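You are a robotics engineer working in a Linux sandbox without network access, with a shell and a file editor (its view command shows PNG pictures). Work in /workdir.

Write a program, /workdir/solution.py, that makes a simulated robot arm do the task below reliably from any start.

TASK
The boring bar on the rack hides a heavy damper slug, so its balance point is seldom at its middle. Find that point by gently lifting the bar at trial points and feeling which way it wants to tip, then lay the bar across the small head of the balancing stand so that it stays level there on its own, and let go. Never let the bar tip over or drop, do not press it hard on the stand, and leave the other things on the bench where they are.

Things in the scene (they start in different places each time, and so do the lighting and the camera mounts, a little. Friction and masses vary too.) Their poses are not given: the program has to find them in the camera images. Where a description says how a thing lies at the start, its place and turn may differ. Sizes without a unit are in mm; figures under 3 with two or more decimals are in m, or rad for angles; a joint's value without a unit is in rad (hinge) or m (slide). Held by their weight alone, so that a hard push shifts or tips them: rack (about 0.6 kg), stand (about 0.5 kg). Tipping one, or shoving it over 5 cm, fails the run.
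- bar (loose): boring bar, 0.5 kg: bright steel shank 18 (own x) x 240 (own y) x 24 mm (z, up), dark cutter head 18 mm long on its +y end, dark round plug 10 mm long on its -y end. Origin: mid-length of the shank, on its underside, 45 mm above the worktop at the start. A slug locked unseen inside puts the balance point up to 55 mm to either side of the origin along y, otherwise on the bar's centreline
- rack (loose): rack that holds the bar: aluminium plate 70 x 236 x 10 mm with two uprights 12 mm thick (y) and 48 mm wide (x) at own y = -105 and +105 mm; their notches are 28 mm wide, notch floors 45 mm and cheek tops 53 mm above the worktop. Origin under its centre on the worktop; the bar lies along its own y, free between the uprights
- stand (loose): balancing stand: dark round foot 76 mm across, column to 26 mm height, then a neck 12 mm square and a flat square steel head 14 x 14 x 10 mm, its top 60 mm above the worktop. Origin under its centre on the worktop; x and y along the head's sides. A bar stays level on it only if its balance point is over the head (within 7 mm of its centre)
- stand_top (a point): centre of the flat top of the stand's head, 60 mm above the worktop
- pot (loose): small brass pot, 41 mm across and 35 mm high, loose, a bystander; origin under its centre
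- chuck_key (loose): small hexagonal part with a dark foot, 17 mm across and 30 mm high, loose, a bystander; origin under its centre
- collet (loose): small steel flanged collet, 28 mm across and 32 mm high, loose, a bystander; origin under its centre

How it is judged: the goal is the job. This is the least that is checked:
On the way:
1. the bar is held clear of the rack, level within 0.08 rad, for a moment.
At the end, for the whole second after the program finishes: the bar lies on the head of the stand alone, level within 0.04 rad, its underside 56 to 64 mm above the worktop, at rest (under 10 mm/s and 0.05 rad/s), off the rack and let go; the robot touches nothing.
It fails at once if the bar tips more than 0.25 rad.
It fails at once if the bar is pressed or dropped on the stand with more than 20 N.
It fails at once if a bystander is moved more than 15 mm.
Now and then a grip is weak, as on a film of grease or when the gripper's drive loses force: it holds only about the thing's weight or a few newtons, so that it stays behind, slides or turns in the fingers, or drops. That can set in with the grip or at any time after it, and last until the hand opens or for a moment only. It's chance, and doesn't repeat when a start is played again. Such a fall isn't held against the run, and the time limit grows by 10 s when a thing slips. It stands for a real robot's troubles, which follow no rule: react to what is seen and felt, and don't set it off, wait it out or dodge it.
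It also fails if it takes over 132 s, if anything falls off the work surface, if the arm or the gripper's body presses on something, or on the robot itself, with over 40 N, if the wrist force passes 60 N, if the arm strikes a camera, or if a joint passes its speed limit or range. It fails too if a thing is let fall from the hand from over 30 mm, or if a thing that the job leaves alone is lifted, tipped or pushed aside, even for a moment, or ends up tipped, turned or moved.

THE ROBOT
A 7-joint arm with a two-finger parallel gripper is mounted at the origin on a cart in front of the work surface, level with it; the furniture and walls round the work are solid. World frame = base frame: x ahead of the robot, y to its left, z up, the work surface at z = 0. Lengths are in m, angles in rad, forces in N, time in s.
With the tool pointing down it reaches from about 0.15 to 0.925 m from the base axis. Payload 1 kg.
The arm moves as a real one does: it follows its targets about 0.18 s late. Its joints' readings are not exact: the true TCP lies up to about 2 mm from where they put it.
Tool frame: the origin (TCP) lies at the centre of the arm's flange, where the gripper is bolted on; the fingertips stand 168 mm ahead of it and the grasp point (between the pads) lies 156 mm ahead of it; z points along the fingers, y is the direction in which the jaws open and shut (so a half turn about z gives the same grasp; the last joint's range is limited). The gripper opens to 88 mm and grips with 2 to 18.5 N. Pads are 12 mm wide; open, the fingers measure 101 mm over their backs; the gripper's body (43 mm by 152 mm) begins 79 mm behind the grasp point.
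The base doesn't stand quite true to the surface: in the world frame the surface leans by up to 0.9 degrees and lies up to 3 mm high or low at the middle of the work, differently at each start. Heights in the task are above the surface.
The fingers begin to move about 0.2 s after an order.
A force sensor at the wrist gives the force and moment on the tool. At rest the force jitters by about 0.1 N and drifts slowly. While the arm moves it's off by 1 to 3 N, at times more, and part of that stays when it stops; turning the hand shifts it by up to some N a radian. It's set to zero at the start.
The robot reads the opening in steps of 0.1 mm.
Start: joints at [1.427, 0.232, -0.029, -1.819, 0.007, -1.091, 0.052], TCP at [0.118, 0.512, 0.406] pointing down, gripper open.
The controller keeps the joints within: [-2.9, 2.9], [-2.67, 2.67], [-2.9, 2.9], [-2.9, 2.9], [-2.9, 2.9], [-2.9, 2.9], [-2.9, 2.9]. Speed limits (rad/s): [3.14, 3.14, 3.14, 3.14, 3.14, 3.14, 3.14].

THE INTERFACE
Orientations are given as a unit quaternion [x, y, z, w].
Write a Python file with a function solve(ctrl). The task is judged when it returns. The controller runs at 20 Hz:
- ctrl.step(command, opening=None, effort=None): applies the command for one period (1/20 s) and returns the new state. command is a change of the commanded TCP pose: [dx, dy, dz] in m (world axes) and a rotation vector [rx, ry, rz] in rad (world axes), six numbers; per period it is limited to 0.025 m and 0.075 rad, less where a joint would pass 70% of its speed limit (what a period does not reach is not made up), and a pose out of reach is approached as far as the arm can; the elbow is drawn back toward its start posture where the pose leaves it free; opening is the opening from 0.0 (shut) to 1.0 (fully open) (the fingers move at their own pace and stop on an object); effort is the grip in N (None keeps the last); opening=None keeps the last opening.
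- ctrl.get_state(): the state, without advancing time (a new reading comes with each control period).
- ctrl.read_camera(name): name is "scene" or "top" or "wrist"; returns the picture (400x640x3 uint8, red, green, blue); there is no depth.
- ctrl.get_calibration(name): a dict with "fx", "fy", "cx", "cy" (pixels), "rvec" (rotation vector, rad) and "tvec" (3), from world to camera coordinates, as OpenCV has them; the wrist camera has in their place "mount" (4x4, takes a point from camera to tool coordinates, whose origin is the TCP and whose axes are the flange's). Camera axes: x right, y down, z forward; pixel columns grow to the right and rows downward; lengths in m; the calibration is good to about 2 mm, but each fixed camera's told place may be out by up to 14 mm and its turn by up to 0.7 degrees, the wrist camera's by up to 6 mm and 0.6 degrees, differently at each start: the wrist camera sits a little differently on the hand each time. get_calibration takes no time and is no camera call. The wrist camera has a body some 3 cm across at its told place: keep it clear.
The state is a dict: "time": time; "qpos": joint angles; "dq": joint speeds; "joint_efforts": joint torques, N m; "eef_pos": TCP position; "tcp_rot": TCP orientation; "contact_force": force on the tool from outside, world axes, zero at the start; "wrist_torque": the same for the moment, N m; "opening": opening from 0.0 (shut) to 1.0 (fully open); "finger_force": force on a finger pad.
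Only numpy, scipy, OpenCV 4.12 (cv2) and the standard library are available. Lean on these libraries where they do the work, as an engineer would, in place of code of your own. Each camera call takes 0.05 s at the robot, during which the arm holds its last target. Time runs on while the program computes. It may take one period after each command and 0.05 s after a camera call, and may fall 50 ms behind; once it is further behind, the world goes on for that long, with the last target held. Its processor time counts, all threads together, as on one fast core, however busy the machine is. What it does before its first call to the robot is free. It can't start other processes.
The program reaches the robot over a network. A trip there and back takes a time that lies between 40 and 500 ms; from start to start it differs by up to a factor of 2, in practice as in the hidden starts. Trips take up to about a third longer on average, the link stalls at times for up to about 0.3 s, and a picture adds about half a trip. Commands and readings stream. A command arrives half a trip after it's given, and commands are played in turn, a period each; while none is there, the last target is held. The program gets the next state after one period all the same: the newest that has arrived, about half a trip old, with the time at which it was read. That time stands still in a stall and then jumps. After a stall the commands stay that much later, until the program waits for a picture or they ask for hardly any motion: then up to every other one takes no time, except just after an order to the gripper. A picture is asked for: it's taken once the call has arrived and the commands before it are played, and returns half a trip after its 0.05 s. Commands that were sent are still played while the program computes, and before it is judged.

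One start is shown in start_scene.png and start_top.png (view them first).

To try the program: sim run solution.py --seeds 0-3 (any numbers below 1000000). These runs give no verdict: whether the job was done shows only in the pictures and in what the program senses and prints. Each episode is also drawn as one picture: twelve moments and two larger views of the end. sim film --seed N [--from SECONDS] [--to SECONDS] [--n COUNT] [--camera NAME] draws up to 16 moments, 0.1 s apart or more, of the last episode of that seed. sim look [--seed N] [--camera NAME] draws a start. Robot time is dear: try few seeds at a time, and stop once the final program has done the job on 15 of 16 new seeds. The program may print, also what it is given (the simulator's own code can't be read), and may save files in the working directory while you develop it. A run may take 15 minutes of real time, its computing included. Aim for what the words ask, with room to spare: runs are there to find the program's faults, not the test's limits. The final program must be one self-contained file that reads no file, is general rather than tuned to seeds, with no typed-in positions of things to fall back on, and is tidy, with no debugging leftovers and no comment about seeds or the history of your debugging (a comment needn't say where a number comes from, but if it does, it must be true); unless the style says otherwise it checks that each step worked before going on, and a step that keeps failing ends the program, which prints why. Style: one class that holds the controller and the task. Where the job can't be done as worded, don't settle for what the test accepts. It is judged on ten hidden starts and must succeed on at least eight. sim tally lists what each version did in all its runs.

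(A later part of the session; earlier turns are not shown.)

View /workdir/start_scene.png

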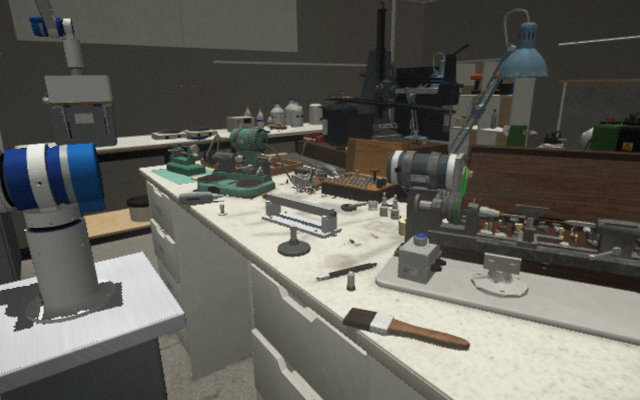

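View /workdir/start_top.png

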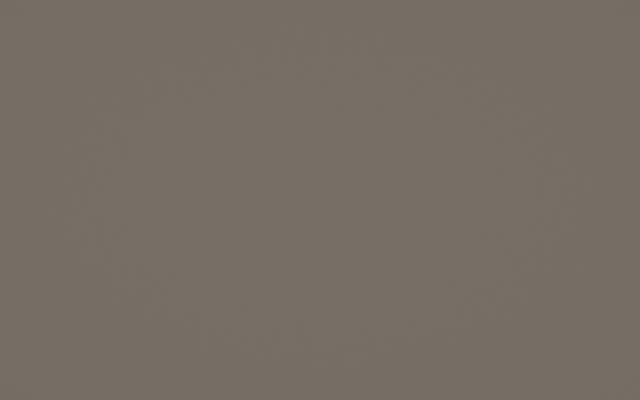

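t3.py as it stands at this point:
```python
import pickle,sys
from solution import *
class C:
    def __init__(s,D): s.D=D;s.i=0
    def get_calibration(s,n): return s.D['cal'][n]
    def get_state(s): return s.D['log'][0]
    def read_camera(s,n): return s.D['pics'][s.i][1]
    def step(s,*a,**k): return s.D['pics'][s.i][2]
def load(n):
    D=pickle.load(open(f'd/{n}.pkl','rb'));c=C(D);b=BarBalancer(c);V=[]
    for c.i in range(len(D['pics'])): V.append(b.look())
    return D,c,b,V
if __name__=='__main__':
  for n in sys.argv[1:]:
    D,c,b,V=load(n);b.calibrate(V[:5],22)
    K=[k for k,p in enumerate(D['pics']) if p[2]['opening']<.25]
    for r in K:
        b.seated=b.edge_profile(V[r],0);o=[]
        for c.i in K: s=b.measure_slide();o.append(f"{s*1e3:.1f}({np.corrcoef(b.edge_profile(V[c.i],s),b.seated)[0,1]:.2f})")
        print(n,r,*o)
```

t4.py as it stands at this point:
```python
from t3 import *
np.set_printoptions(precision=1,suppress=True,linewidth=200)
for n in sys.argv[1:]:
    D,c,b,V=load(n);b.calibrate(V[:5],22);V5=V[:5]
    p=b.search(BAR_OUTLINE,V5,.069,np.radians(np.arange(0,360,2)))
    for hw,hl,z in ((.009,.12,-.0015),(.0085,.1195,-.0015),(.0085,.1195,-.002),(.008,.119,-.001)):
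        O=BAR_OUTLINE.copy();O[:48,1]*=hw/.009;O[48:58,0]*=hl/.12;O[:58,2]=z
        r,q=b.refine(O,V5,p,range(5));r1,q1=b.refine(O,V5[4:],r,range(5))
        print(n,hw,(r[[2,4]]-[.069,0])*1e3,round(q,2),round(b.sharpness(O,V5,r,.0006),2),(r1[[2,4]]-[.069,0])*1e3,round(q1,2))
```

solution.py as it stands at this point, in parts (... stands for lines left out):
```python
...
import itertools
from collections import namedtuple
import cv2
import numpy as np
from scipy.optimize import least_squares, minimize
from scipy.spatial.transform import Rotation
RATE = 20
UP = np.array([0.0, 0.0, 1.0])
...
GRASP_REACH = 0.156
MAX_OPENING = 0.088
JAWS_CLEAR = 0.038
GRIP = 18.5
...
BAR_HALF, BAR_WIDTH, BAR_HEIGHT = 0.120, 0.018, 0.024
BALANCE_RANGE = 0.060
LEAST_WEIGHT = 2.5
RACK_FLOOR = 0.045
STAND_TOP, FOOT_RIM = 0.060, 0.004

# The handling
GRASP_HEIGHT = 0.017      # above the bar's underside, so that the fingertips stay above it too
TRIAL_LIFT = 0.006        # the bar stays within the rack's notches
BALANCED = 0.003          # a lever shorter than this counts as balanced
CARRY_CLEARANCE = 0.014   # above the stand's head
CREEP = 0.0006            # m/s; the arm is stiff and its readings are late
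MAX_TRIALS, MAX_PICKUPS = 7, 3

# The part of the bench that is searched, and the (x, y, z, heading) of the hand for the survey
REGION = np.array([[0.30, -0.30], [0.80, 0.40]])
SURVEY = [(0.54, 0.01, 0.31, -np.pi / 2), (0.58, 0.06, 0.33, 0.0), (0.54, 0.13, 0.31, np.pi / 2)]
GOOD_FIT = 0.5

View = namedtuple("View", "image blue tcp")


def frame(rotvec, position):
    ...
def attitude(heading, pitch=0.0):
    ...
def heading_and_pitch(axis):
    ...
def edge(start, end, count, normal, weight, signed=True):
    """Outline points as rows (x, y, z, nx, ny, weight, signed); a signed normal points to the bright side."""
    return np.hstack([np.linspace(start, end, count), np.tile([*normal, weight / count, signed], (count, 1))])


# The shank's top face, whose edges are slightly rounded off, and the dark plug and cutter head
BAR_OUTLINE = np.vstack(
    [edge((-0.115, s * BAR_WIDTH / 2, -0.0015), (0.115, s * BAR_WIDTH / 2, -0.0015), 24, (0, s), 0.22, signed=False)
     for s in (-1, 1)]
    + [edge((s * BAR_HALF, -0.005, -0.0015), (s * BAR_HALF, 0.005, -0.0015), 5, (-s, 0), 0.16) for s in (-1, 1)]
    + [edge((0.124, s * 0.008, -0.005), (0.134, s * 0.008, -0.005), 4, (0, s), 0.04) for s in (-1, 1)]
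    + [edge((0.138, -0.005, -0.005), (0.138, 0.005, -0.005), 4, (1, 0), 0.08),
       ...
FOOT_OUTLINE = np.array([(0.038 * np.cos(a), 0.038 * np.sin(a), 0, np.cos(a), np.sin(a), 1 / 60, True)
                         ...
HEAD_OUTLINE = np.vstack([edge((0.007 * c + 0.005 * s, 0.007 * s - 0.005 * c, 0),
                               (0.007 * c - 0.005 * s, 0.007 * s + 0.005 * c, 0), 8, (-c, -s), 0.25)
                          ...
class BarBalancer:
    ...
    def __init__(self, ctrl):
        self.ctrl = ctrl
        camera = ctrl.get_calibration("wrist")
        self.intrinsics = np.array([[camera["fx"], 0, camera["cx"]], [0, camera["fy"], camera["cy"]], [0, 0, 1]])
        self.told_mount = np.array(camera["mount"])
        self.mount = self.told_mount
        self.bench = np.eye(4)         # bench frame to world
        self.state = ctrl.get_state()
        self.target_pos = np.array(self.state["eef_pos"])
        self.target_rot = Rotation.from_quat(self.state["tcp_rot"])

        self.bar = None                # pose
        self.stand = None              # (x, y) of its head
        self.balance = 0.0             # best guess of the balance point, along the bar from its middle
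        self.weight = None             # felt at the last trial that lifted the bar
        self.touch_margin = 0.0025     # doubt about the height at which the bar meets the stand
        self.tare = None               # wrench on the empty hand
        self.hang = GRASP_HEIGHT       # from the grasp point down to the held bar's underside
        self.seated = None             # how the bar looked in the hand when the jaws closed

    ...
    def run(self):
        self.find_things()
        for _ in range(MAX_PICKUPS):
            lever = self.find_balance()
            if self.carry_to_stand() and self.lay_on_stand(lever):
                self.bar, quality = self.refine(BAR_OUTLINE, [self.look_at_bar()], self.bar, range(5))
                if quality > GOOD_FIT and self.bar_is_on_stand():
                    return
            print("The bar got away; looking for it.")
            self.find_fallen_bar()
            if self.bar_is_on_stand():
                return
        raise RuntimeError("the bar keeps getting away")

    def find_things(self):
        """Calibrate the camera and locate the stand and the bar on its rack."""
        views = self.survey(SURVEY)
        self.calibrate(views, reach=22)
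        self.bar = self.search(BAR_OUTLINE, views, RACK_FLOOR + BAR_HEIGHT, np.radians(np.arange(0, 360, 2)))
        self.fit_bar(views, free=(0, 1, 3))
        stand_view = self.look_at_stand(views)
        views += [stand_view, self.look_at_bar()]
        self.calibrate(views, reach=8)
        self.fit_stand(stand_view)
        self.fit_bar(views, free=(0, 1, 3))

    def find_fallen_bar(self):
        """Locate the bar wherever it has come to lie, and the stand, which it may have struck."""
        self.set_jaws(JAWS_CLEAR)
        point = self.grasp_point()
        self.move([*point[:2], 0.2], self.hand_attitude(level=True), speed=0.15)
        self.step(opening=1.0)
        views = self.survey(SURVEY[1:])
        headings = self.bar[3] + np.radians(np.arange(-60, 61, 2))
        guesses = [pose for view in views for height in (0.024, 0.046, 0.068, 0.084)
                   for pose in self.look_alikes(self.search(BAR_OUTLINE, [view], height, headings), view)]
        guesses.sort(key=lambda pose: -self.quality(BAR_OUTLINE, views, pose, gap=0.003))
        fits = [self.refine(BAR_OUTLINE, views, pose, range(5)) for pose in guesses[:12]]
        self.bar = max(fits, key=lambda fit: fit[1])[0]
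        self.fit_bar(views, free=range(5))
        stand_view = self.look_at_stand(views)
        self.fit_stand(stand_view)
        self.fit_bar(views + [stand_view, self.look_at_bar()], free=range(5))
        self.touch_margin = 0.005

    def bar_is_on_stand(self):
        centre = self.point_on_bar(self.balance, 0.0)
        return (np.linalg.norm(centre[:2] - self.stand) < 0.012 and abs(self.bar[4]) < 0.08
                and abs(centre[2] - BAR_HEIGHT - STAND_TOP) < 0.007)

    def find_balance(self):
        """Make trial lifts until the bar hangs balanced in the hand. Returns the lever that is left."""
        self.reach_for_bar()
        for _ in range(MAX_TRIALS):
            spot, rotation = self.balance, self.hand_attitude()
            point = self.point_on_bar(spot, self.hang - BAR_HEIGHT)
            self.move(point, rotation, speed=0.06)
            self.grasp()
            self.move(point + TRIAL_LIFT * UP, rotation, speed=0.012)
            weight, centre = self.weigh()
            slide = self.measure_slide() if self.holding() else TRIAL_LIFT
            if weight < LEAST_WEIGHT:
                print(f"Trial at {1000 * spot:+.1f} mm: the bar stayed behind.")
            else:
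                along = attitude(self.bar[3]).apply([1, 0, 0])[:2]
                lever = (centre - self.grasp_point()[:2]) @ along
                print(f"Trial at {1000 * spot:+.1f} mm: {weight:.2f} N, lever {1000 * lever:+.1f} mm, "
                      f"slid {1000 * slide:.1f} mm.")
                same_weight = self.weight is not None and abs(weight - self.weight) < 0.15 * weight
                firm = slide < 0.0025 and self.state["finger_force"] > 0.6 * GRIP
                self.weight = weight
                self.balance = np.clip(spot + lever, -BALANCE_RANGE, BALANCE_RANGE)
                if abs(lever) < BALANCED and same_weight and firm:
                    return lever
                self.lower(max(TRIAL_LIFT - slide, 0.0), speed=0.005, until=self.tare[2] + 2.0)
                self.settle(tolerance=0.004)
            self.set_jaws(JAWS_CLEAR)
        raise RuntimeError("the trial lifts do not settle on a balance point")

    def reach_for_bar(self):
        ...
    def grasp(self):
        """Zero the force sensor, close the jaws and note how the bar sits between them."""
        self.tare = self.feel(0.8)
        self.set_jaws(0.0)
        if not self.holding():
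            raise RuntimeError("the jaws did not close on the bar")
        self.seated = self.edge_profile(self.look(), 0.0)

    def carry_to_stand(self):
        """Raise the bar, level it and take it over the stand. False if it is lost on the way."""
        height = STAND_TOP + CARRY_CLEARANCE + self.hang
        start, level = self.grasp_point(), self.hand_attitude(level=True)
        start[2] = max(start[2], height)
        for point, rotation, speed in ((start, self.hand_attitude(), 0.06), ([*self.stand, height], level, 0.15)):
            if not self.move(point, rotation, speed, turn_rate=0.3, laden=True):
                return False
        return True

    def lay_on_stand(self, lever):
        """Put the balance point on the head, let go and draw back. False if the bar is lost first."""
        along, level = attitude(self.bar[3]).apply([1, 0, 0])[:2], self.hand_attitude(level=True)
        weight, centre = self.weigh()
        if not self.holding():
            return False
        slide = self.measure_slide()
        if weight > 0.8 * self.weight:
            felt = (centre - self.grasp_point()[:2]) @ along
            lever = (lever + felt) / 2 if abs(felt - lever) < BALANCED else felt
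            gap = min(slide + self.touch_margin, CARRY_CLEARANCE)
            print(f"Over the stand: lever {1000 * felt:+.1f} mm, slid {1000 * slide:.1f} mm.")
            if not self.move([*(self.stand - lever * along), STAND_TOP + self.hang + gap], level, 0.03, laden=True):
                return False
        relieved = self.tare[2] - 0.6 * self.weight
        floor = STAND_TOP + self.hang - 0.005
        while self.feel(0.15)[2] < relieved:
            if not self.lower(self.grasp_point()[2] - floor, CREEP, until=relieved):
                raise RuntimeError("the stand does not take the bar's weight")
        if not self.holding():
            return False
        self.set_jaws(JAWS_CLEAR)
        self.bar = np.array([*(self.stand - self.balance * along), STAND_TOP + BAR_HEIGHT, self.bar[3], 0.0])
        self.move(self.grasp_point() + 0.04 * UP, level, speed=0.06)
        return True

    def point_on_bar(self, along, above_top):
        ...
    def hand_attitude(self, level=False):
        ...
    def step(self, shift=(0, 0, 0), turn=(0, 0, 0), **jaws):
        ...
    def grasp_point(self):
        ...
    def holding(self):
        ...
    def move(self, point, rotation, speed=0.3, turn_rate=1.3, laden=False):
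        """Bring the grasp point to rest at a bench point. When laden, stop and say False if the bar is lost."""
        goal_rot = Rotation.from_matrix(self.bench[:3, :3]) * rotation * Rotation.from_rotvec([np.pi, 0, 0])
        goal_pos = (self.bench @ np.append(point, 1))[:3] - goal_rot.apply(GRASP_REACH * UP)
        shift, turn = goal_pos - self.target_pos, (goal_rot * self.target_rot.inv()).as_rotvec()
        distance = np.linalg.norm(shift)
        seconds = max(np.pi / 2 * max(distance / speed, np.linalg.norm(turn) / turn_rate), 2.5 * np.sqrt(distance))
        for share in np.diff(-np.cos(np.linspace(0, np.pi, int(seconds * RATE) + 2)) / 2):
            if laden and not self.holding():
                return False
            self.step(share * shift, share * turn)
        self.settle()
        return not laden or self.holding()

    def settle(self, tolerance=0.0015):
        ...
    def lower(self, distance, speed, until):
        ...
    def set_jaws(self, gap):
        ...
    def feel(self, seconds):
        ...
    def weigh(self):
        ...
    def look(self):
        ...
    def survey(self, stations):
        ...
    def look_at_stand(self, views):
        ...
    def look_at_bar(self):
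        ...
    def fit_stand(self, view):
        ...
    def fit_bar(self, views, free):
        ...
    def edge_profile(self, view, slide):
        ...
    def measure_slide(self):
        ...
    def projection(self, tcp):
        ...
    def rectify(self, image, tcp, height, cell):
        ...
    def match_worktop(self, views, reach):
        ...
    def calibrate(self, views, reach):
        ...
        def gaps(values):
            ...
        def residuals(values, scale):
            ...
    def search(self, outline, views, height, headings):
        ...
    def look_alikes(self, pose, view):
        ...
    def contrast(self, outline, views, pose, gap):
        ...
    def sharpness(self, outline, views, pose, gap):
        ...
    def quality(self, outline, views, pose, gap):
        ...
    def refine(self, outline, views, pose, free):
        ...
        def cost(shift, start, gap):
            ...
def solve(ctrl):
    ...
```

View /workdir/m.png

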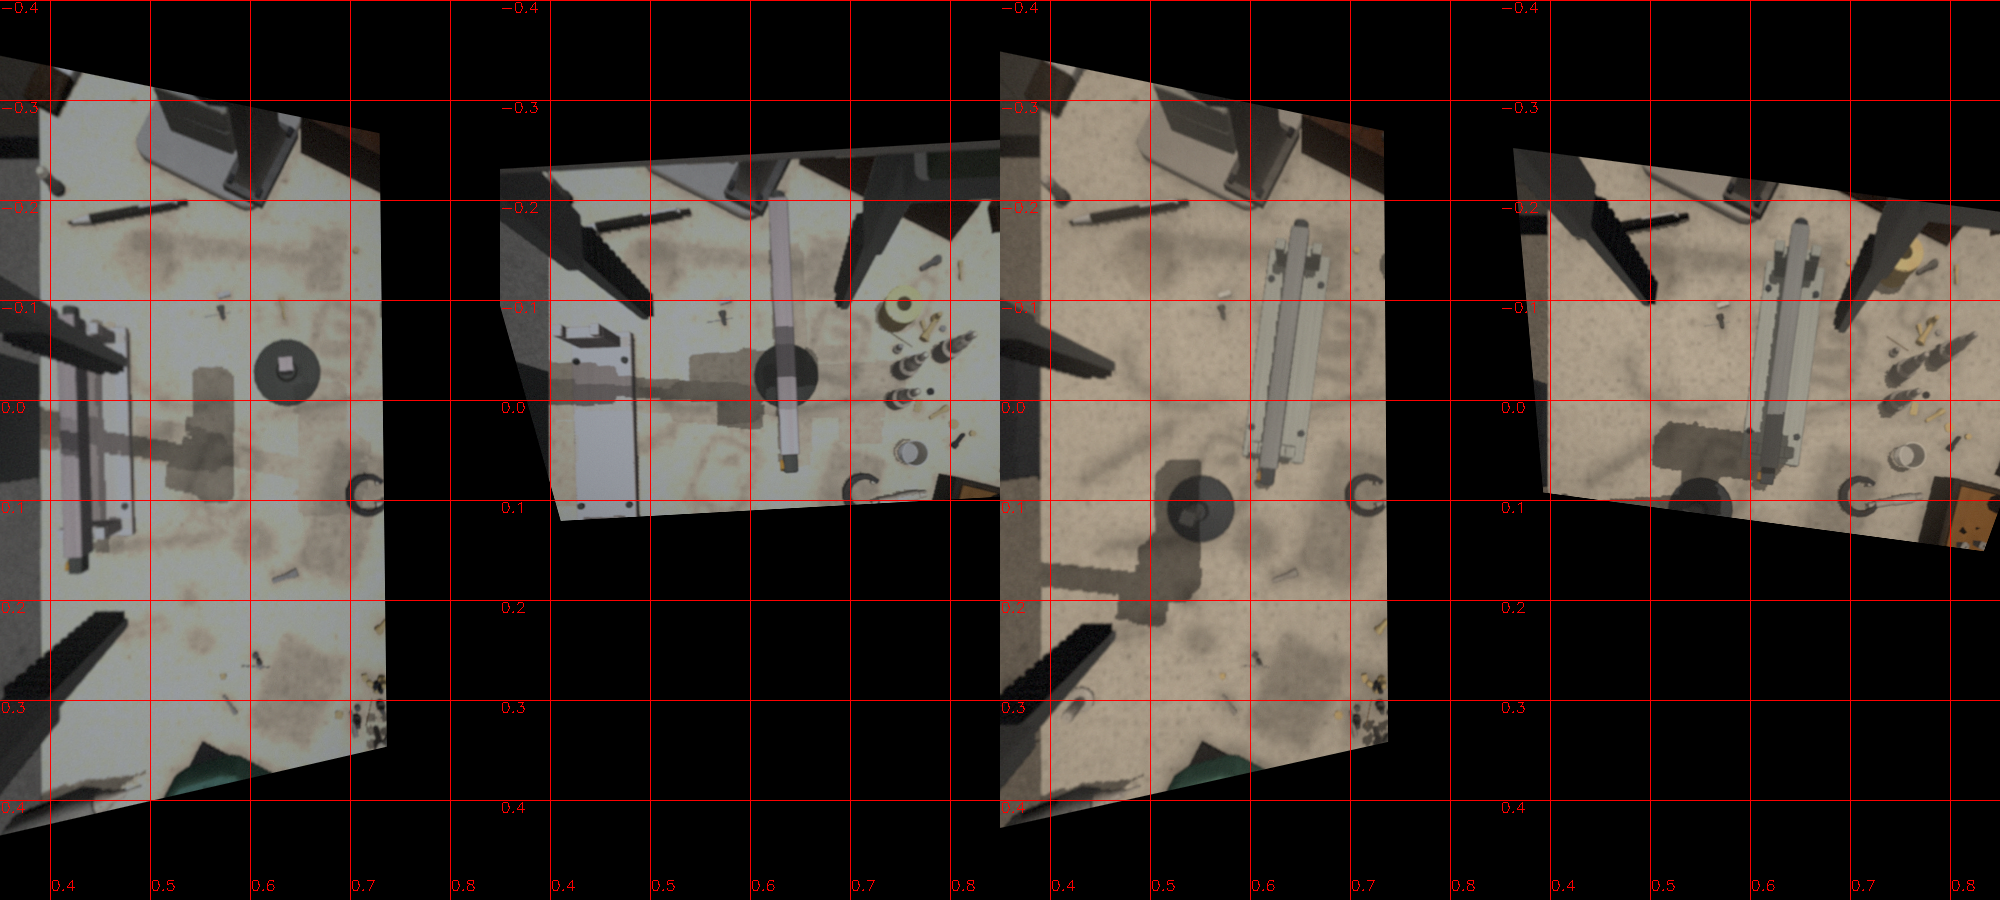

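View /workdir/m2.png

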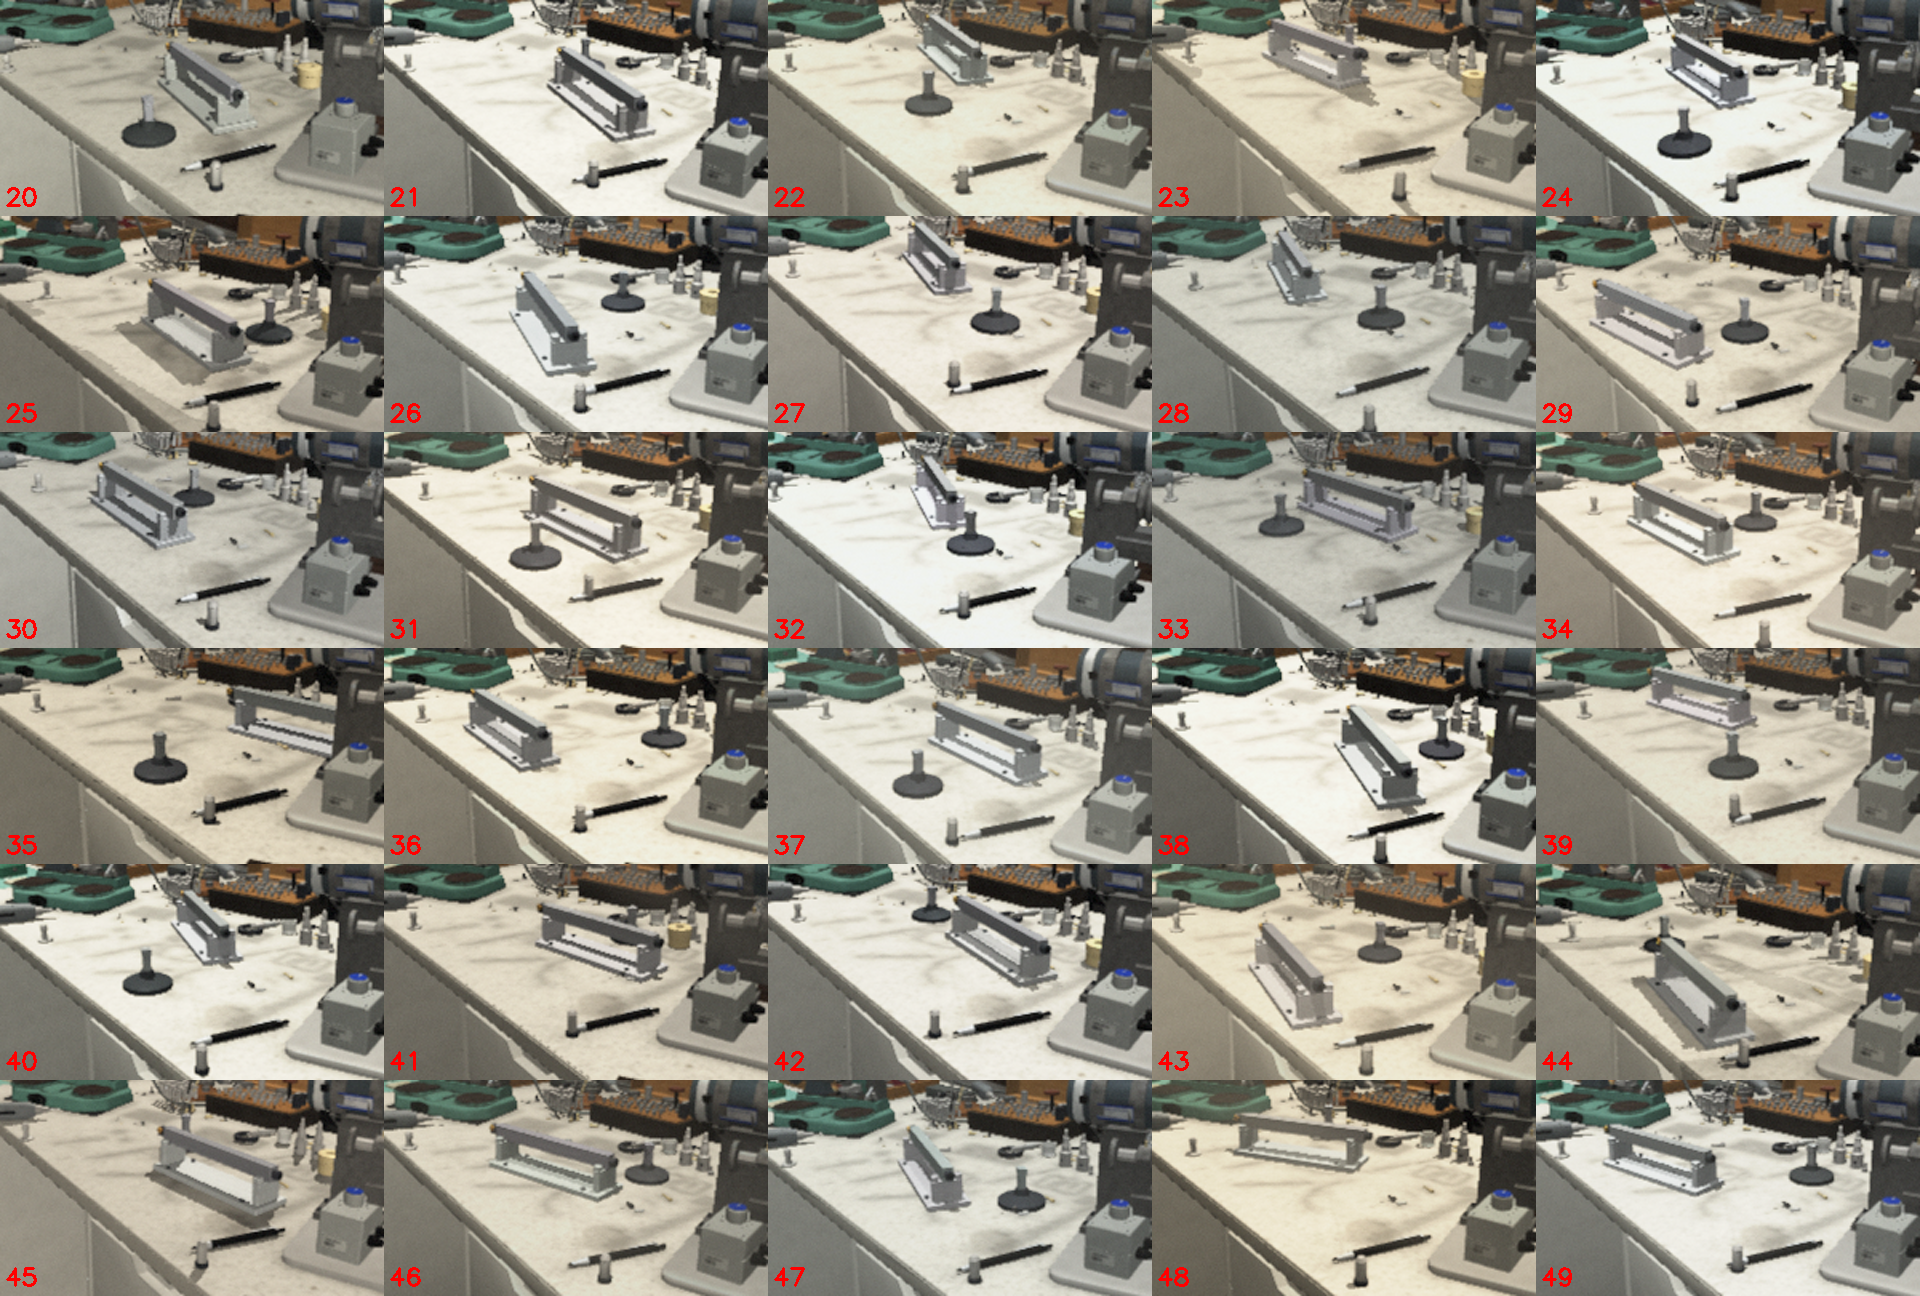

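```bash
cd /workdir; python3 - <<'E'
s=open('solution.py').read()
def rep(a,b):
    global s
    assert s.count(a)==1,a
    s=s.replace(a,b)
rep('''# The part of the bench that is searched, and the (x, y, z, heading) of the hand for the survey
REGION = np.array([[0.30, -0.30], [0.80, 0.40]])
''','''# Corners of the part of the bench that is searched, and of the part that is clear of tall machinery
REGION = np.array([[0.30, -0.30], [0.80, 0.40]])
OPEN_BENCH = np.array([[0.25, -0.20], [0.73, 0.37]])
# The hand's (x, y, z, heading) for the survey pictures, and the least quality of a believable outline fit
''')
rep('''            lever = self.find_balance()
            if self.carry_to_stand() and self.lay_on_stand(lever):
''','''            lever = self.find_balance()
            turn = self.choose_turn()
            if self.carry_to_stand(turn) and self.lay_on_stand(lever, turn):
''')
a=s.index('    def carry_to_stand');b=s.index('        weight, centre = self.weigh()\n        if not self.holding')
s=s[:a]+'''    def choose_turn(self):
        """The least turn of the bar that keeps both its ends over the open bench when it lies on the stand."""
        ends = [[BAR_OUTLINE[:, 0].min() - self.balance, 0, 0], [BAR_OUTLINE[:, 0].max() - self.balance, 0, 0]]

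        def cost(turn):
            spots = self.stand + attitude(self.bar[3] + turn).apply(ends)[:, :2]
            return np.abs(spots - np.clip(spots, *OPEN_BENCH)).sum() + 0.001 * abs(turn)

        heading = self.hand_attitude(level=True).as_euler("ZYX")[0]
        return min((turn for turn in 0.05 * np.arange(-26, 27) if -2.0 < heading + turn < 2.4), key=cost)

    def carry_to_stand(self, turn):
        """Raise the bar, then level and turn it on the way over the stand. False if it is lost."""
        height = STAND_TOP + CARRY_CLEARANCE + self.hang
        start = self.grasp_point()
        start[2] = max(start[2], height)
        level = attitude(turn) * self.hand_attitude(level=True)
        return (self.move(start, self.hand_attitude(), speed=0.06, laden=True)
                and self.move([*self.stand, height], level, speed=0.15, turn_rate=0.5, laden=True))

    def lay_on_stand(self, lever, turn):
        """Put the balance point on the head, let go and draw back. False if the bar is lost first."""
        heading, level = self.bar[3] + turn, attitude(turn) * self.hand_attitude(level=True)
        along = np.array([np.cos(heading), np.sin(heading)])
'''+s[b:]
rep('''            lever = (lever + felt) / 2 if abs(felt - lever) < BALANCED else felt
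''','''            # Turning the hand shifts the sensor's zero; after a turn only the trial's lever can be trusted.
            if np.hypot(turn, self.bar[4]) < 0.12:
                lever = (lever + felt) / 2 if abs(felt - lever) < BALANCED else felt
''')
rep("STAND_TOP + BAR_HEIGHT, self.bar[3], 0.0])","STAND_TOP + BAR_HEIGHT, heading, 0.0])")
rep('''        self.touch_margin = 0.005
''','''        if self.bar[2] < BAR_HEIGHT + 0.003 and abs(self.bar[4]) < 0.03:
            self.bar[[2, 4]] = BAR_HEIGHT, 0.0
        else:
            self.touch_margin = 0.005
''')
rep('''        distance = np.linalg.norm(shift)
''','''        if abs(self.target_rot.as_euler("ZYX")[0] + turn[2]) > np.pi:  # the short way passes the wrist's limit
            turn *= 1 - 2 * np.pi / np.linalg.norm(turn)
        distance = np.linalg.norm(shift)
''')
rep("abs(centre[2] - BAR_HEIGHT - STAND_TOP) < 0.007","abs(centre[2] - BAR_HEIGHT - STAND_TOP) < 0.008")
open('solution.py','w').write(s)
t=open('devtail.py').read()
t=t.replace('#HOOK','''    def choose_turn(s):
        t=super().choose_turn(); print(s.t(),'turn',round(t,2)); return t
#HOOK''')
open('devtail.py','w').write(t)
E
cat solution.py devtail.py > dev.py; sim run dev.py --seeds 25,38,35,32,48,44 || sim run dev.py --seeds 35-38
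```

```text
seed 25: ran (62.68 s, 1.42 s of it while the program computed)
  peaks (forces smoothed over 0.04 s; joint_speed as a share of its limit): {'wrist_N': 4.84, 'joint_speed': 0.37}
  printed:
    [12.3] bar [ 0.5204 -0.0276  0.069   1.4813  0.    ] 0.85
    [18.8] cal [ 2.9 -4.6  1.5] [-4.   2.9  9.6] [11.6  6. ]
    [18.8] stand [ 0.6323 -0.085 ] [-0.5 -2.1]
    [18.8] bar [ 0.5193 -0.0281  0.069   1.4734  0.    ] 0.86
    [27.0]   closed 17.8 18.5
    Trial at +0.0 mm: 4.88 N, lever +31.0 mm, slid 0.0 mm.
    [33.5]   max support 5.1
    [36.8]   closed 17.8 18.5
    Trial at +31.0 mm: 4.79 N, lever -0.4 mm, slid 0.0 mm.
    [40.7] turn -0.7
    Over the stand: lever +2.4 mm, slid 1.0 mm.
    [56.0] release: height err -0.7
    [56.9]   max support 6.3
    [61.0] final [-0.3  0.  -3.1] 0.017
    DONE
    r18928
seed 38: ran (56.32 s, 1.48 s of it while the program computed)
  peaks (forces smoothed over 0.04 s; joint_speed as a share of its limit): {'wrist_N': 4.99, 'joint_speed': 0.37}
  printed:
    [11.5] bar [ 0.5352 -0.0725  0.069   1.2308  0.    ] 0.88
    [17.7] cal [-1.7 -4.2  1. ] [ 1.9 -1.2  1.2] [-10.4  12.2]
    [17.7] stand [ 0.6725 -0.0684] [ 0.6 -1.4]
    [17.7] bar [ 0.5348 -0.0731  0.069   1.2273  0.    ] 0.87
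    [25.6]   closed 17.8 18.5
    Trial at +0.0 mm: 4.97 N, lever +18.3 mm, slid 0.0 mm.
    [31.5]   max support 5.2
    [34.1]   closed 17.8 18.5
    Trial at +18.3 mm: 4.68 N, lever +1.2 mm, slid 0.0 mm.
    [37.5] turn -0.15
    Over the stand: lever +1.3 mm, slid 0.5 mm.
    [50.0] release: height err -0.7
    [50.8]   max support 5.1
    [54.8] final [-0.1 -0.2 -0.5] 0.002
    DONE
    r96334
seed 35: ran (70.12 s, 1.32 s of it while the program computed)
  peaks (forces smoothed over 0.04 s; joint_speed as a share of its limit): {'wrist_N': 4.96, 'joint_speed': 0.37}
  printed:
    [12.8] bar [ 0.6707 -0.1012  0.069   1.8343  0.    ] 0.7
    [19.7] cal [-1.8 -4.  -2. ] [ 1.3  1.7 12.4] [ 1.4 -5.7]
    [19.7] stand [ 0.427  -0.0757] [-3.3 -0.5]
    [19.7] bar [ 0.6705 -0.1036  0.069   1.8235  0.    ] 0.77
    [27.8]   closed 17.8 18.5
    Trial at +0.0 mm: 4.90 N, lever -14.9 mm, slid 0.0 mm.
    [34.5]   max support 5.1
    [37.4]   closed 17.8 18.5
    Trial at -14.9 mm: the bar stayed behind.
    [42.1]   max support 4.9
    [44.9]   closed 17.8 18.5
    Trial at -14.9 mm: 4.91 N, lever -0.5 mm, slid 0.5 mm.
    [48.9] turn 0.0
    Over the stand: lever +1.0 mm, slid 0.5 mm.
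    [62.9] release: height err -0.5
    [63.9]   max support 9.6
    [68.4] final [-1.  -0.1 -3.7] 0.034
    DONE
    r88706
seed 32: ran (70.02 s, 1.32 s of it while the program computed)
  peaks (forces smoothed over 0.04 s; joint_speed as a share of its limit): {'wrist_N': 4.99, 'joint_speed': 0.37}
  printed:
    [12.5] bar [0.6103 0.1341 0.069  4.3224 0.    ] 0.79
    [19.1] cal [-0.5 -1.5  3.5] [0.3 3.2 0.4] [-7.3  0.4]
    [19.1] stand [ 0.5439 -0.0571] [ 0.  -0.6]
    [19.1] bar [0.6109 0.1343 0.069  4.3198 0.    ] 0.75
    [27.2]   closed 17.8 18.5
    Trial at +0.0 mm: 2.81 N, lever -8.5 mm, slid 0.5 mm.
    [33.6]   max support 6.3
    [36.3]   closed 17.8 18.5
    Trial at -8.5 mm: 4.89 N, lever -36.8 mm, slid 0.5 mm.
    [43.0]   max support 4.9
    [46.3]   closed 17.8 18.5
    Trial at -45.3 mm: 4.76 N, lever -0.3 mm, slid 0.0 mm.
    [50.1] turn -0.3
    Over the stand: lever -0.9 mm, slid 0.0 mm.
    [63.2] release: height err -0.6
    [64.0]   max support 6.7
    [68.4] final [-0.3  0.4  1.2] 0.005
    DONE
    r93788
seed 48: ran (59.13 s, 1.42 s of it while the program computed)
  peaks (forces smoothed over 0.04 s; joint_speed as a share of its limit): {'wrist_N': 4.87, 'joint_speed': 0.36}
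  printed:
    [12.5] bar [0.5524 0.1321 0.069  2.112  0.    ] 0.66
    [18.8] cal [ 2.9  3.3 -0.1] [-7.8 -2.1  3.9] [-0.5  8.7]
    [18.8] stand [0.6666 0.2168] [2.8 2.1]
    [18.8] bar [0.5539 0.131  0.069  2.1087 0.    ] 0.88
    [27.0]   closed 17.8 18.5
    Trial at +0.0 mm: 4.77 N, lever -10.5 mm, slid 0.5 mm.
    [33.2]   max support 5.6
    [36.0]   closed 17.8 18.5
    Trial at -10.5 mm: 4.78 N, lever -0.9 mm, slid 0.0 mm.
    [39.7] turn 0.0
    Over the stand: lever -0.7 mm, slid 0.0 mm.
    [52.2] release: height err -0.8
    [53.1]   max support 5.9
    [57.5] final [-0.6 -0.2 -3.3] 0.019
    DONE
    r32452
seed 44: ran (65.83 s, 1.36 s of it while the program computed)
  peaks (forces smoothed over 0.04 s; joint_speed as a share of its limit): {'wrist_N': 5.15, 'joint_speed': 0.37}
  printed:
    [11.9] bar [ 0.4439 -0.0581  0.069   1.4175  0.    ] 0.92
    [17.9] cal [ 3.7 -0.9  2.6] [ 9.5 -4.7  5.4] [-7.7 12.9]
    [17.9] stand [0.5335 0.1974] [1.8 0.9]
    [17.9] bar [ 0.442  -0.0576  0.069   1.4094  0.    ] 0.87
    [25.9]   closed 17.8 18.5
    Trial at +0.0 mm: 4.49 N, lever +39.8 mm, slid 0.0 mm.
    [31.9]   max support 4.7
    [35.1]   closed 17.8 18.5
    Trial at +39.8 mm: 5.15 N, lever +5.5 mm, slid 0.0 mm.
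    [40.9]   max support 5.4
    [43.4]   closed 17.8 18.5
    Trial at +45.3 mm: 4.93 N, lever -0.7 mm, slid 0.0 mm.
    [46.7] turn 0.0
    Over the stand: lever -0.5 mm, slid 0.0 mm.
    [59.4] release: height err -0.4
    [60.2]   max support 6.5
    [64.3] final [-0.6  0.4 -8. ] 0.052
    DONE
    r90603
seed 25 drawn, picture: /workdir/pics/film_18_25.png
seed 32 drawn, picture: /workdir/pics/film_18_32.png
seed 35 drawn, picture: /workdir/pics/film_18_35.png
seed 38 drawn, picture: /workdir/pics/film_18_38.png
seed 44 drawn, picture: /workdir/pics/film_18_44.png
seed 48 drawn, picture: /workdir/pics/film_18_48.png
6 run
```

```bash
cd /workdir; cat > t4.py <<'E'
from t3 import *
np.set_printoptions(precision=1,suppress=True,linewidth=200)
S=[]
for n in sys.argv[1:]:
    D,c,b,V=load(n);b.calibrate(V[:5],22);V5=V[:5]
    p=b.search(BAR_OUTLINE,V5[:3],.069,np.radians(np.arange(0,180,2)));p,q=b.refine(BAR_OUTLINE,V5,p,(0,1,3))
    f=b.search(BAR_OUTLINE,V[-1:],.084,np.radians(np.arange(0,180,2)));f,qf=b.refine(BAR_OUTLINE,V[-1:],f,(0,1,3))
    fl=b.refine(BAR_OUTLINE,V5,p+[0,0,0,np.pi,0],(0,1,3))
    print(n,round(q,2),round(fl[1],2),round(b.sharpness(BAR_OUTLINE,V5,p,.0006),2),round(b.sharpness(BAR_OUTLINE,V5,fl[0],.0006),2),round(qf,2));S.append((b,V5,p));S.append((b,V[-1:],f))
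def scan(name,mk,A,Z):
    M=np.array([[sum(b.sharpness(mk(a,z),v,p,.0006)/len(v) for b,v,p in S) for a in A] for z in Z]);i,j=np.unravel_index(M.argmax(),M.shape);print(name,A[j],Z[i],M.max())
Z=-np.arange(0,.014,.0005)
scan('cutter end',lambda a,z:edge((a,-.005,z),(a,.005,z),4,(1,0),1),np.arange(.134,.141,.0005),Z)
scan('plug end',lambda a,z:edge((a,-.003,z),(a,.003,z),4,(-1,0),1),-np.arange(.126,.133,.0005),Z)
for s in(-1,1):
  scan('shank end',lambda a,z:edge((s*a,-.005,z),(s*a,.005,z),4,(-s,0),1),np.arange(.117,.123,.0005),Z)
  scan('cutter side',lambda a,z:edge((.124,s*a,z),(.134,s*a,z),4,(0,s),1),np.arange(.005,.012,.0005),Z)
  scan('long',lambda a,z:edge((-.115,s*a,z),(.115,s*a,z),24,(0,s),1,False),np.arange(.007,.011,.0005),Z)
E
python3 t4.py r90222 r55861 r61039 r99396 r18928 r96334 r88706 r93788 r32452 r90603;  python3 -c "
import cv2,numpy as np
I=[cv2.imread(f'pics/film_18_{s}.png') for s in (25,38,35,32,48,44)]
I=[np.vstack([i[675:,:600],cv2.resize(i[450+70:675-45,900+60:1200-40],(600,330),interpolation=cv2.INTER_CUBIC)]) for i in I]
cv2.imwrite('m.png',np.vstack([np.hstack(I[:3]),np.hstack(I[3:])]))"
```

View /workdir/m.png

```text
r90222 0.78 0.68 4.0 3.45 0.72
r55861 0.87 0.71 6.09 4.94 0.95
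r61039 0.83 0.7 5.24 4.23 0.96
r99396 0.82 0.68 5.14 4.14 0.88
r18928 0.86 0.69 5.39 4.42 0.89
r96334 0.87 0.72 5.42 4.33 0.87
r88706 0.77 0.68 4.24 3.69 0.96
r93788 0.89 0.75 6.21 5.44 0.92
r32452 0.88 0.71 6.78 5.64 0.9
r90603 0.87 0.74 4.67 3.78 0.87
cutter end 0.1375 -0.011 33.70641840810421
plug end -0.13 -0.0075 23.334182241931554
shank end 0.12000000000000001 -0.0015 28.242116021132095
cutter side 0.007499999999999998 -0.011 33.96888181595132
long 0.008999999999999998 -0.0015 21.98008914717939
shank end 0.12000000000000001 -0.0015 37.296580120921135
cutter side 0.006499999999999999 -0.0035 22.271486738231037
long 0.008999999999999998 -0.002 22.41496027491133
```

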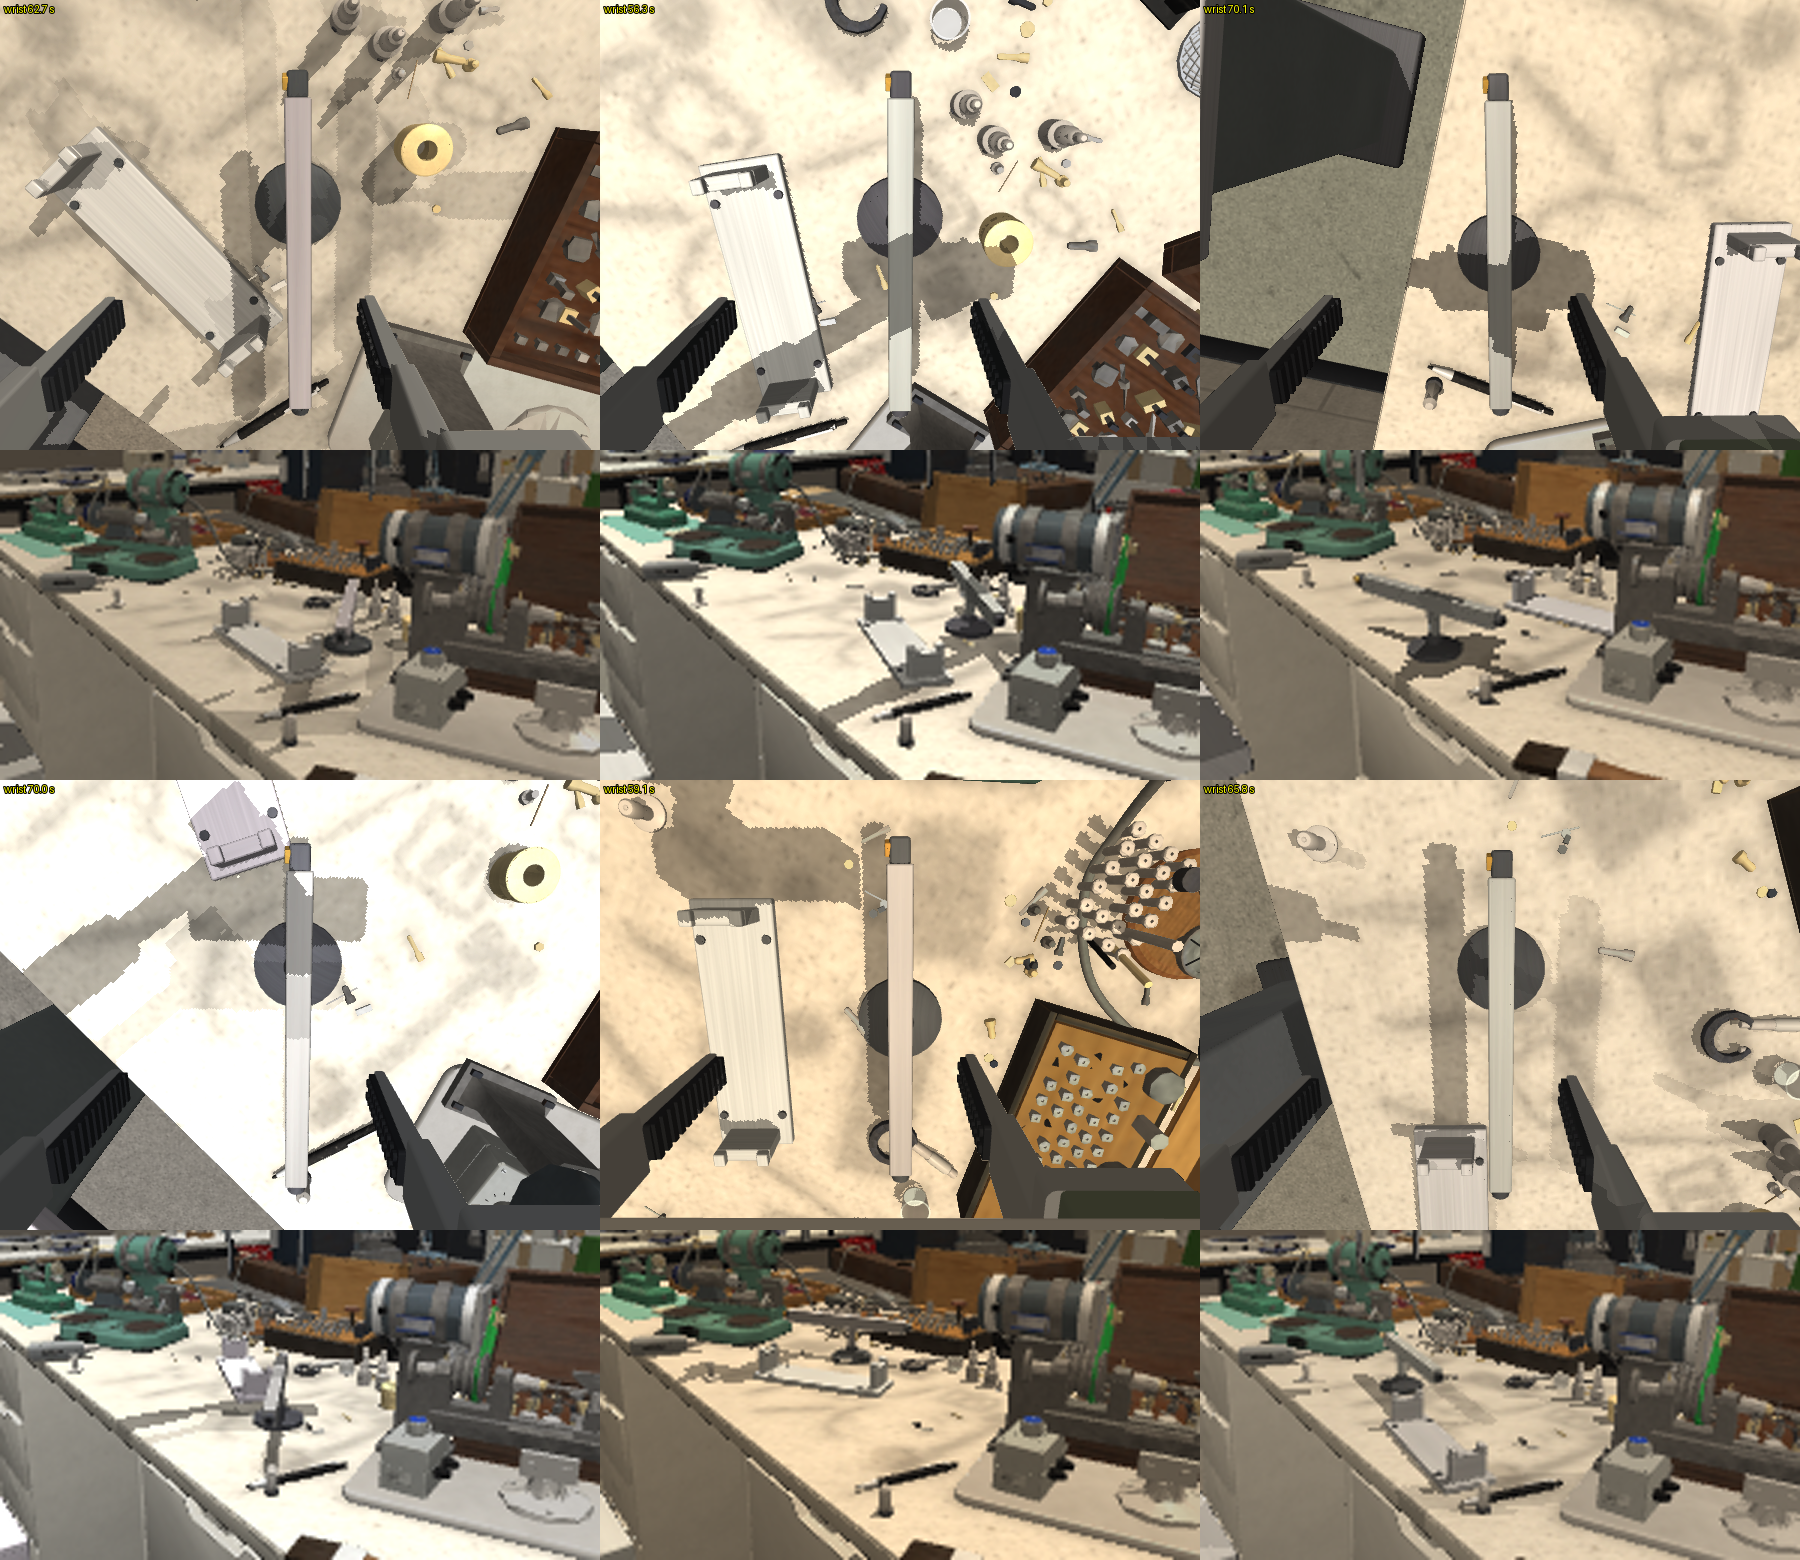

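```bash
cd /workdir; python3 - <<'E'
s=open('solution.py').read()
def rep(a,b):
    global s
    assert s.count(a)==1,a
    s=s.replace(a,b)
rep("edge((0.124, s * 0.008, -0.005), (0.134, s * 0.008, -0.005)","edge((0.124, s * 0.007, -0.008), (0.134, s * 0.007, -0.008)")
rep("edge((0.138, -0.005, -0.005), (0.138, 0.005, -0.005)","edge((0.138, -0.005, -0.011), (0.138, 0.005, -0.011)")
rep('''        self.fit_stand(stand_view)
        self.fit_bar(views, free=(0, 1, 3))
''','''        self.fit_stand(stand_view)
        either_way = [self.refine(BAR_OUTLINE, views, self.bar + [0, 0, 0, flip, 0], free=(0, 1, 3))
                      for flip in (0, np.pi)]
        self.bar = max(either_way, key=lambda fit: fit[1])[0]
        self.fit_bar(views, free=(0, 1, 3))
''')
rep('''        if self.bar[2] < BAR_HEIGHT + 0.003 and abs(self.bar[4]) < 0.03:
            self.bar[[2, 4]] = BAR_HEIGHT, 0.0
        else:
            self.touch_margin = 0.005
''','''        self.touch_margin = 2 * TOUCH_MARGIN
        for top in (BAR_HEIGHT, RACK_FLOOR + BAR_HEIGHT):  # flat on the worktop, or back in the notches
            if abs(self.bar[2] - top) < 0.003 and abs(self.bar[4]) < 0.03:
                self.bar[[2, 4]] = top, 0.0
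                self.touch_margin = TOUCH_MARGIN
''')
rep("self.touch_margin = 0.0025     # doubt about the height at which the bar meets the stand","self.touch_margin = TOUCH_MARGIN")
rep("CREEP = 0.0006 ","TOUCH_MARGIN = 0.0025     # creep from this far above where the bar should meet the head\nCREEP = 0.0006 ")
open('solution.py','w').write(s)
t=open('devtail.py').read()
open('hook2.py','w').write(t.replace('#HOOK','''    weak=0
    def carry_to_stand(s,turn):
        if s.weak==0: s.weak=1; s.g0=s.grasp_point()
        return super().carry_to_stand(turn)
    def step(s,*a,**k):
        if s.weak==1 and np.linalg.norm((s.grasp_point()-s.g0)[:2])>DIST: s.weak=2;k['effort']=2.0;print(s.t(),'weak')
        return super().step(*a,**k)
'''))
E
cat > t4.py <<'E'
from t3 import *
np.set_printoptions(precision=1,suppress=True,linewidth=200)
for n in sys.argv[1:]:
    D,c,b,V=load(n);b.calibrate(V[:5],22);V5=V[:5]
    p=b.search(BAR_OUTLINE,V5[:3],.069,np.radians(np.arange(0,360,2)));p,q=b.refine(BAR_OUTLINE,V5,p,(0,1,3))
    f=b.search(BAR_OUTLINE,V[-1:],.084,np.radians(np.arange(0,180,2)));f,qf=b.refine(BAR_OUTLINE,V[-1:],f,range(5))
    print(n,p[3].round(2),round(q,2),(b.refine(BAR_OUTLINE,V5,p,range(5))[0]-p)*1e3,(f[[2,4]]-[.084,0])*1e3,round(qf,2))
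E
python3 t4.py r90222 r55861 r61039 r99396 r18928 r96334 r88706 r93788 r32452 r90603
(cat solution.py; echo DIST=0.022; cat hook2.py) > droptest.py; sim run droptest.py --seeds 2,3
```

```text
r90222 1.7 0.81 [ 0.   0.1 -0.8 -0.1  4. ] [-0.3  9. ] 0.73
r55861 1.39 0.89 [0.  0.  0.1 0.4 2. ] [-0.8  4.6] 0.95
r61039 1.57 0.87 [-0.  -0.1 -0.4 -0.7 -1.9] [-1.4  6.8] 0.95
r99396 1.54 0.81 [ 0.4 -0.2  0.5 -4.6 -7.2] [-2.7 19.7] 0.88
r18928 1.47 0.86 [-0.1  0.  -0.7  0.5  3.7] [-1.8 12.8] 0.88
r96334 1.23 0.89 [-0.  -0.  -0.2 -0.5 -0.7] [ 0.2 -3.9] 0.88
r88706 1.83 0.77 [ 0.  -0.1 -0.4 -0.2 -4.9] [-3.6 29.7] 0.97
r93788 4.32 0.71 [ 0.  -0.1  0.9  0.6  0.7] [-0.1  5. ] 0.94
r32452 2.11 0.85 [ 0.  -0.1  0.5  0.3 -7.3] [-4.3 31.3] 0.93
r90603 1.41 0.87 [ 0.   0.  -0.   0.1  1.4] [-0.7  7.4] 0.85
seed 2: ran (68.88 s, 3.13 s of it while the program computed)
  peaks (forces smoothed over 0.04 s; joint_speed as a share of its limit): {'wrist_N': 52.87, 'joint_speed': 0.37}
  printed:
    [12.2] bar [0.5449 0.0311 0.069  1.4042 0.    ] 0.67
    [18.6] cal [-0.9 -5.1 -0.9] [ 0.4 -5.9  0.2] [ -3.6 -10.1]
    [18.6] stand [0.643  0.1915] [2.7 1.3]
    [18.6] bar [0.5442 0.0288 0.069  1.3935 0.    ] 0.89
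    [26.8]   closed 17.8 18.5
    Trial at +0.0 mm: 4.77 N, lever +19.8 mm, slid 0.0 mm.
    [33.4]   max support 4.7
    [36.3]   closed 17.8 18.5
    Trial at +19.8 mm: 4.71 N, lever -0.1 mm, slid 0.0 mm.
    [40.2] turn 0.0
    [42.1] weak
    The bar got away; looking for it.
    [42.6] release: height err 14.0
    [43.6]   max support 5.6
    [52.7] bar [ 0.5641  0.0487  0.0581  1.5257 -0.0424] 0.63
    [57.5] stand [0.6431 0.1915] [0.3 0.1]
    [60.4] bar [ 0.5652  0.0485  0.058   1.5336 -0.0413] 0.58
    [60.4] final [-126.1   72.5  -25.2] -0.041
    STOPPED the arm does not reach its target
    r55861
seed 3: ran (95.67 s, 3.57 s of it while the program computed)
  peaks (forces smoothed over 0.04 s; joint_speed as a share of its limit): {'wrist_N': 5.84, 'joint_speed': 0.43}
  printed:
    [12.3] bar [ 0.5936 -0.0593  0.069   1.5791  0.    ] 0.9
    [18.8] cal [-0.9 -0.5  0.8] [3.1 1.7 7.4] [-15.6  -3.7]
    [18.8] stand [0.4291 0.0113] [-1.4  0.7]
    [18.8] bar [ 0.5933 -0.0609  0.069   1.5679  0.    ] 0.87
    [27.1]   closed 17.8 18.5
    Trial at +0.0 mm: 4.94 N, lever +10.4 mm, slid 0.0 mm.
    [33.6]   max support 5.3
    [36.5]   closed 17.8 18.5
    Trial at +10.4 mm: 4.83 N, lever -1.0 mm, slid 0.0 mm.
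    [40.3] turn 0.0
    [42.2] weak
    The bar got away; looking for it.
    [42.7] release: height err 14.0
    [43.7]   max support 5.7
    [53.0] bar [ 0.5745 -0.0535  0.078   1.5592 -0.0003] 0.9
    [58.1] stand [0.4292 0.0113] [-0.   0.4]
    [60.8] bar [ 0.5745 -0.054   0.0775  1.5573 -0.002 ] 0.89
    [60.8] final [ -53.8 -146.1   -6.5] -0.002
    [68.2]   closed 17.8 18.5
    Trial at +9.5 mm: 5.21 N, lever +1.6 mm, slid 0.0 mm.
    [72.1] turn 0.0
    Over the stand: lever +0.8 mm, slid 0.5 mm.
    [88.5] release: height err -0.1
    [89.4]   max support 10.5
    [94.0] final [ 0.2 -0.1 -0.2] 0.002
    DONE
    r61039
seed 2 drawn, picture: /workdir/pics/film_20_2.png
seed 3 drawn, picture: /workdir/pics/film_20_3.png
2 run
```

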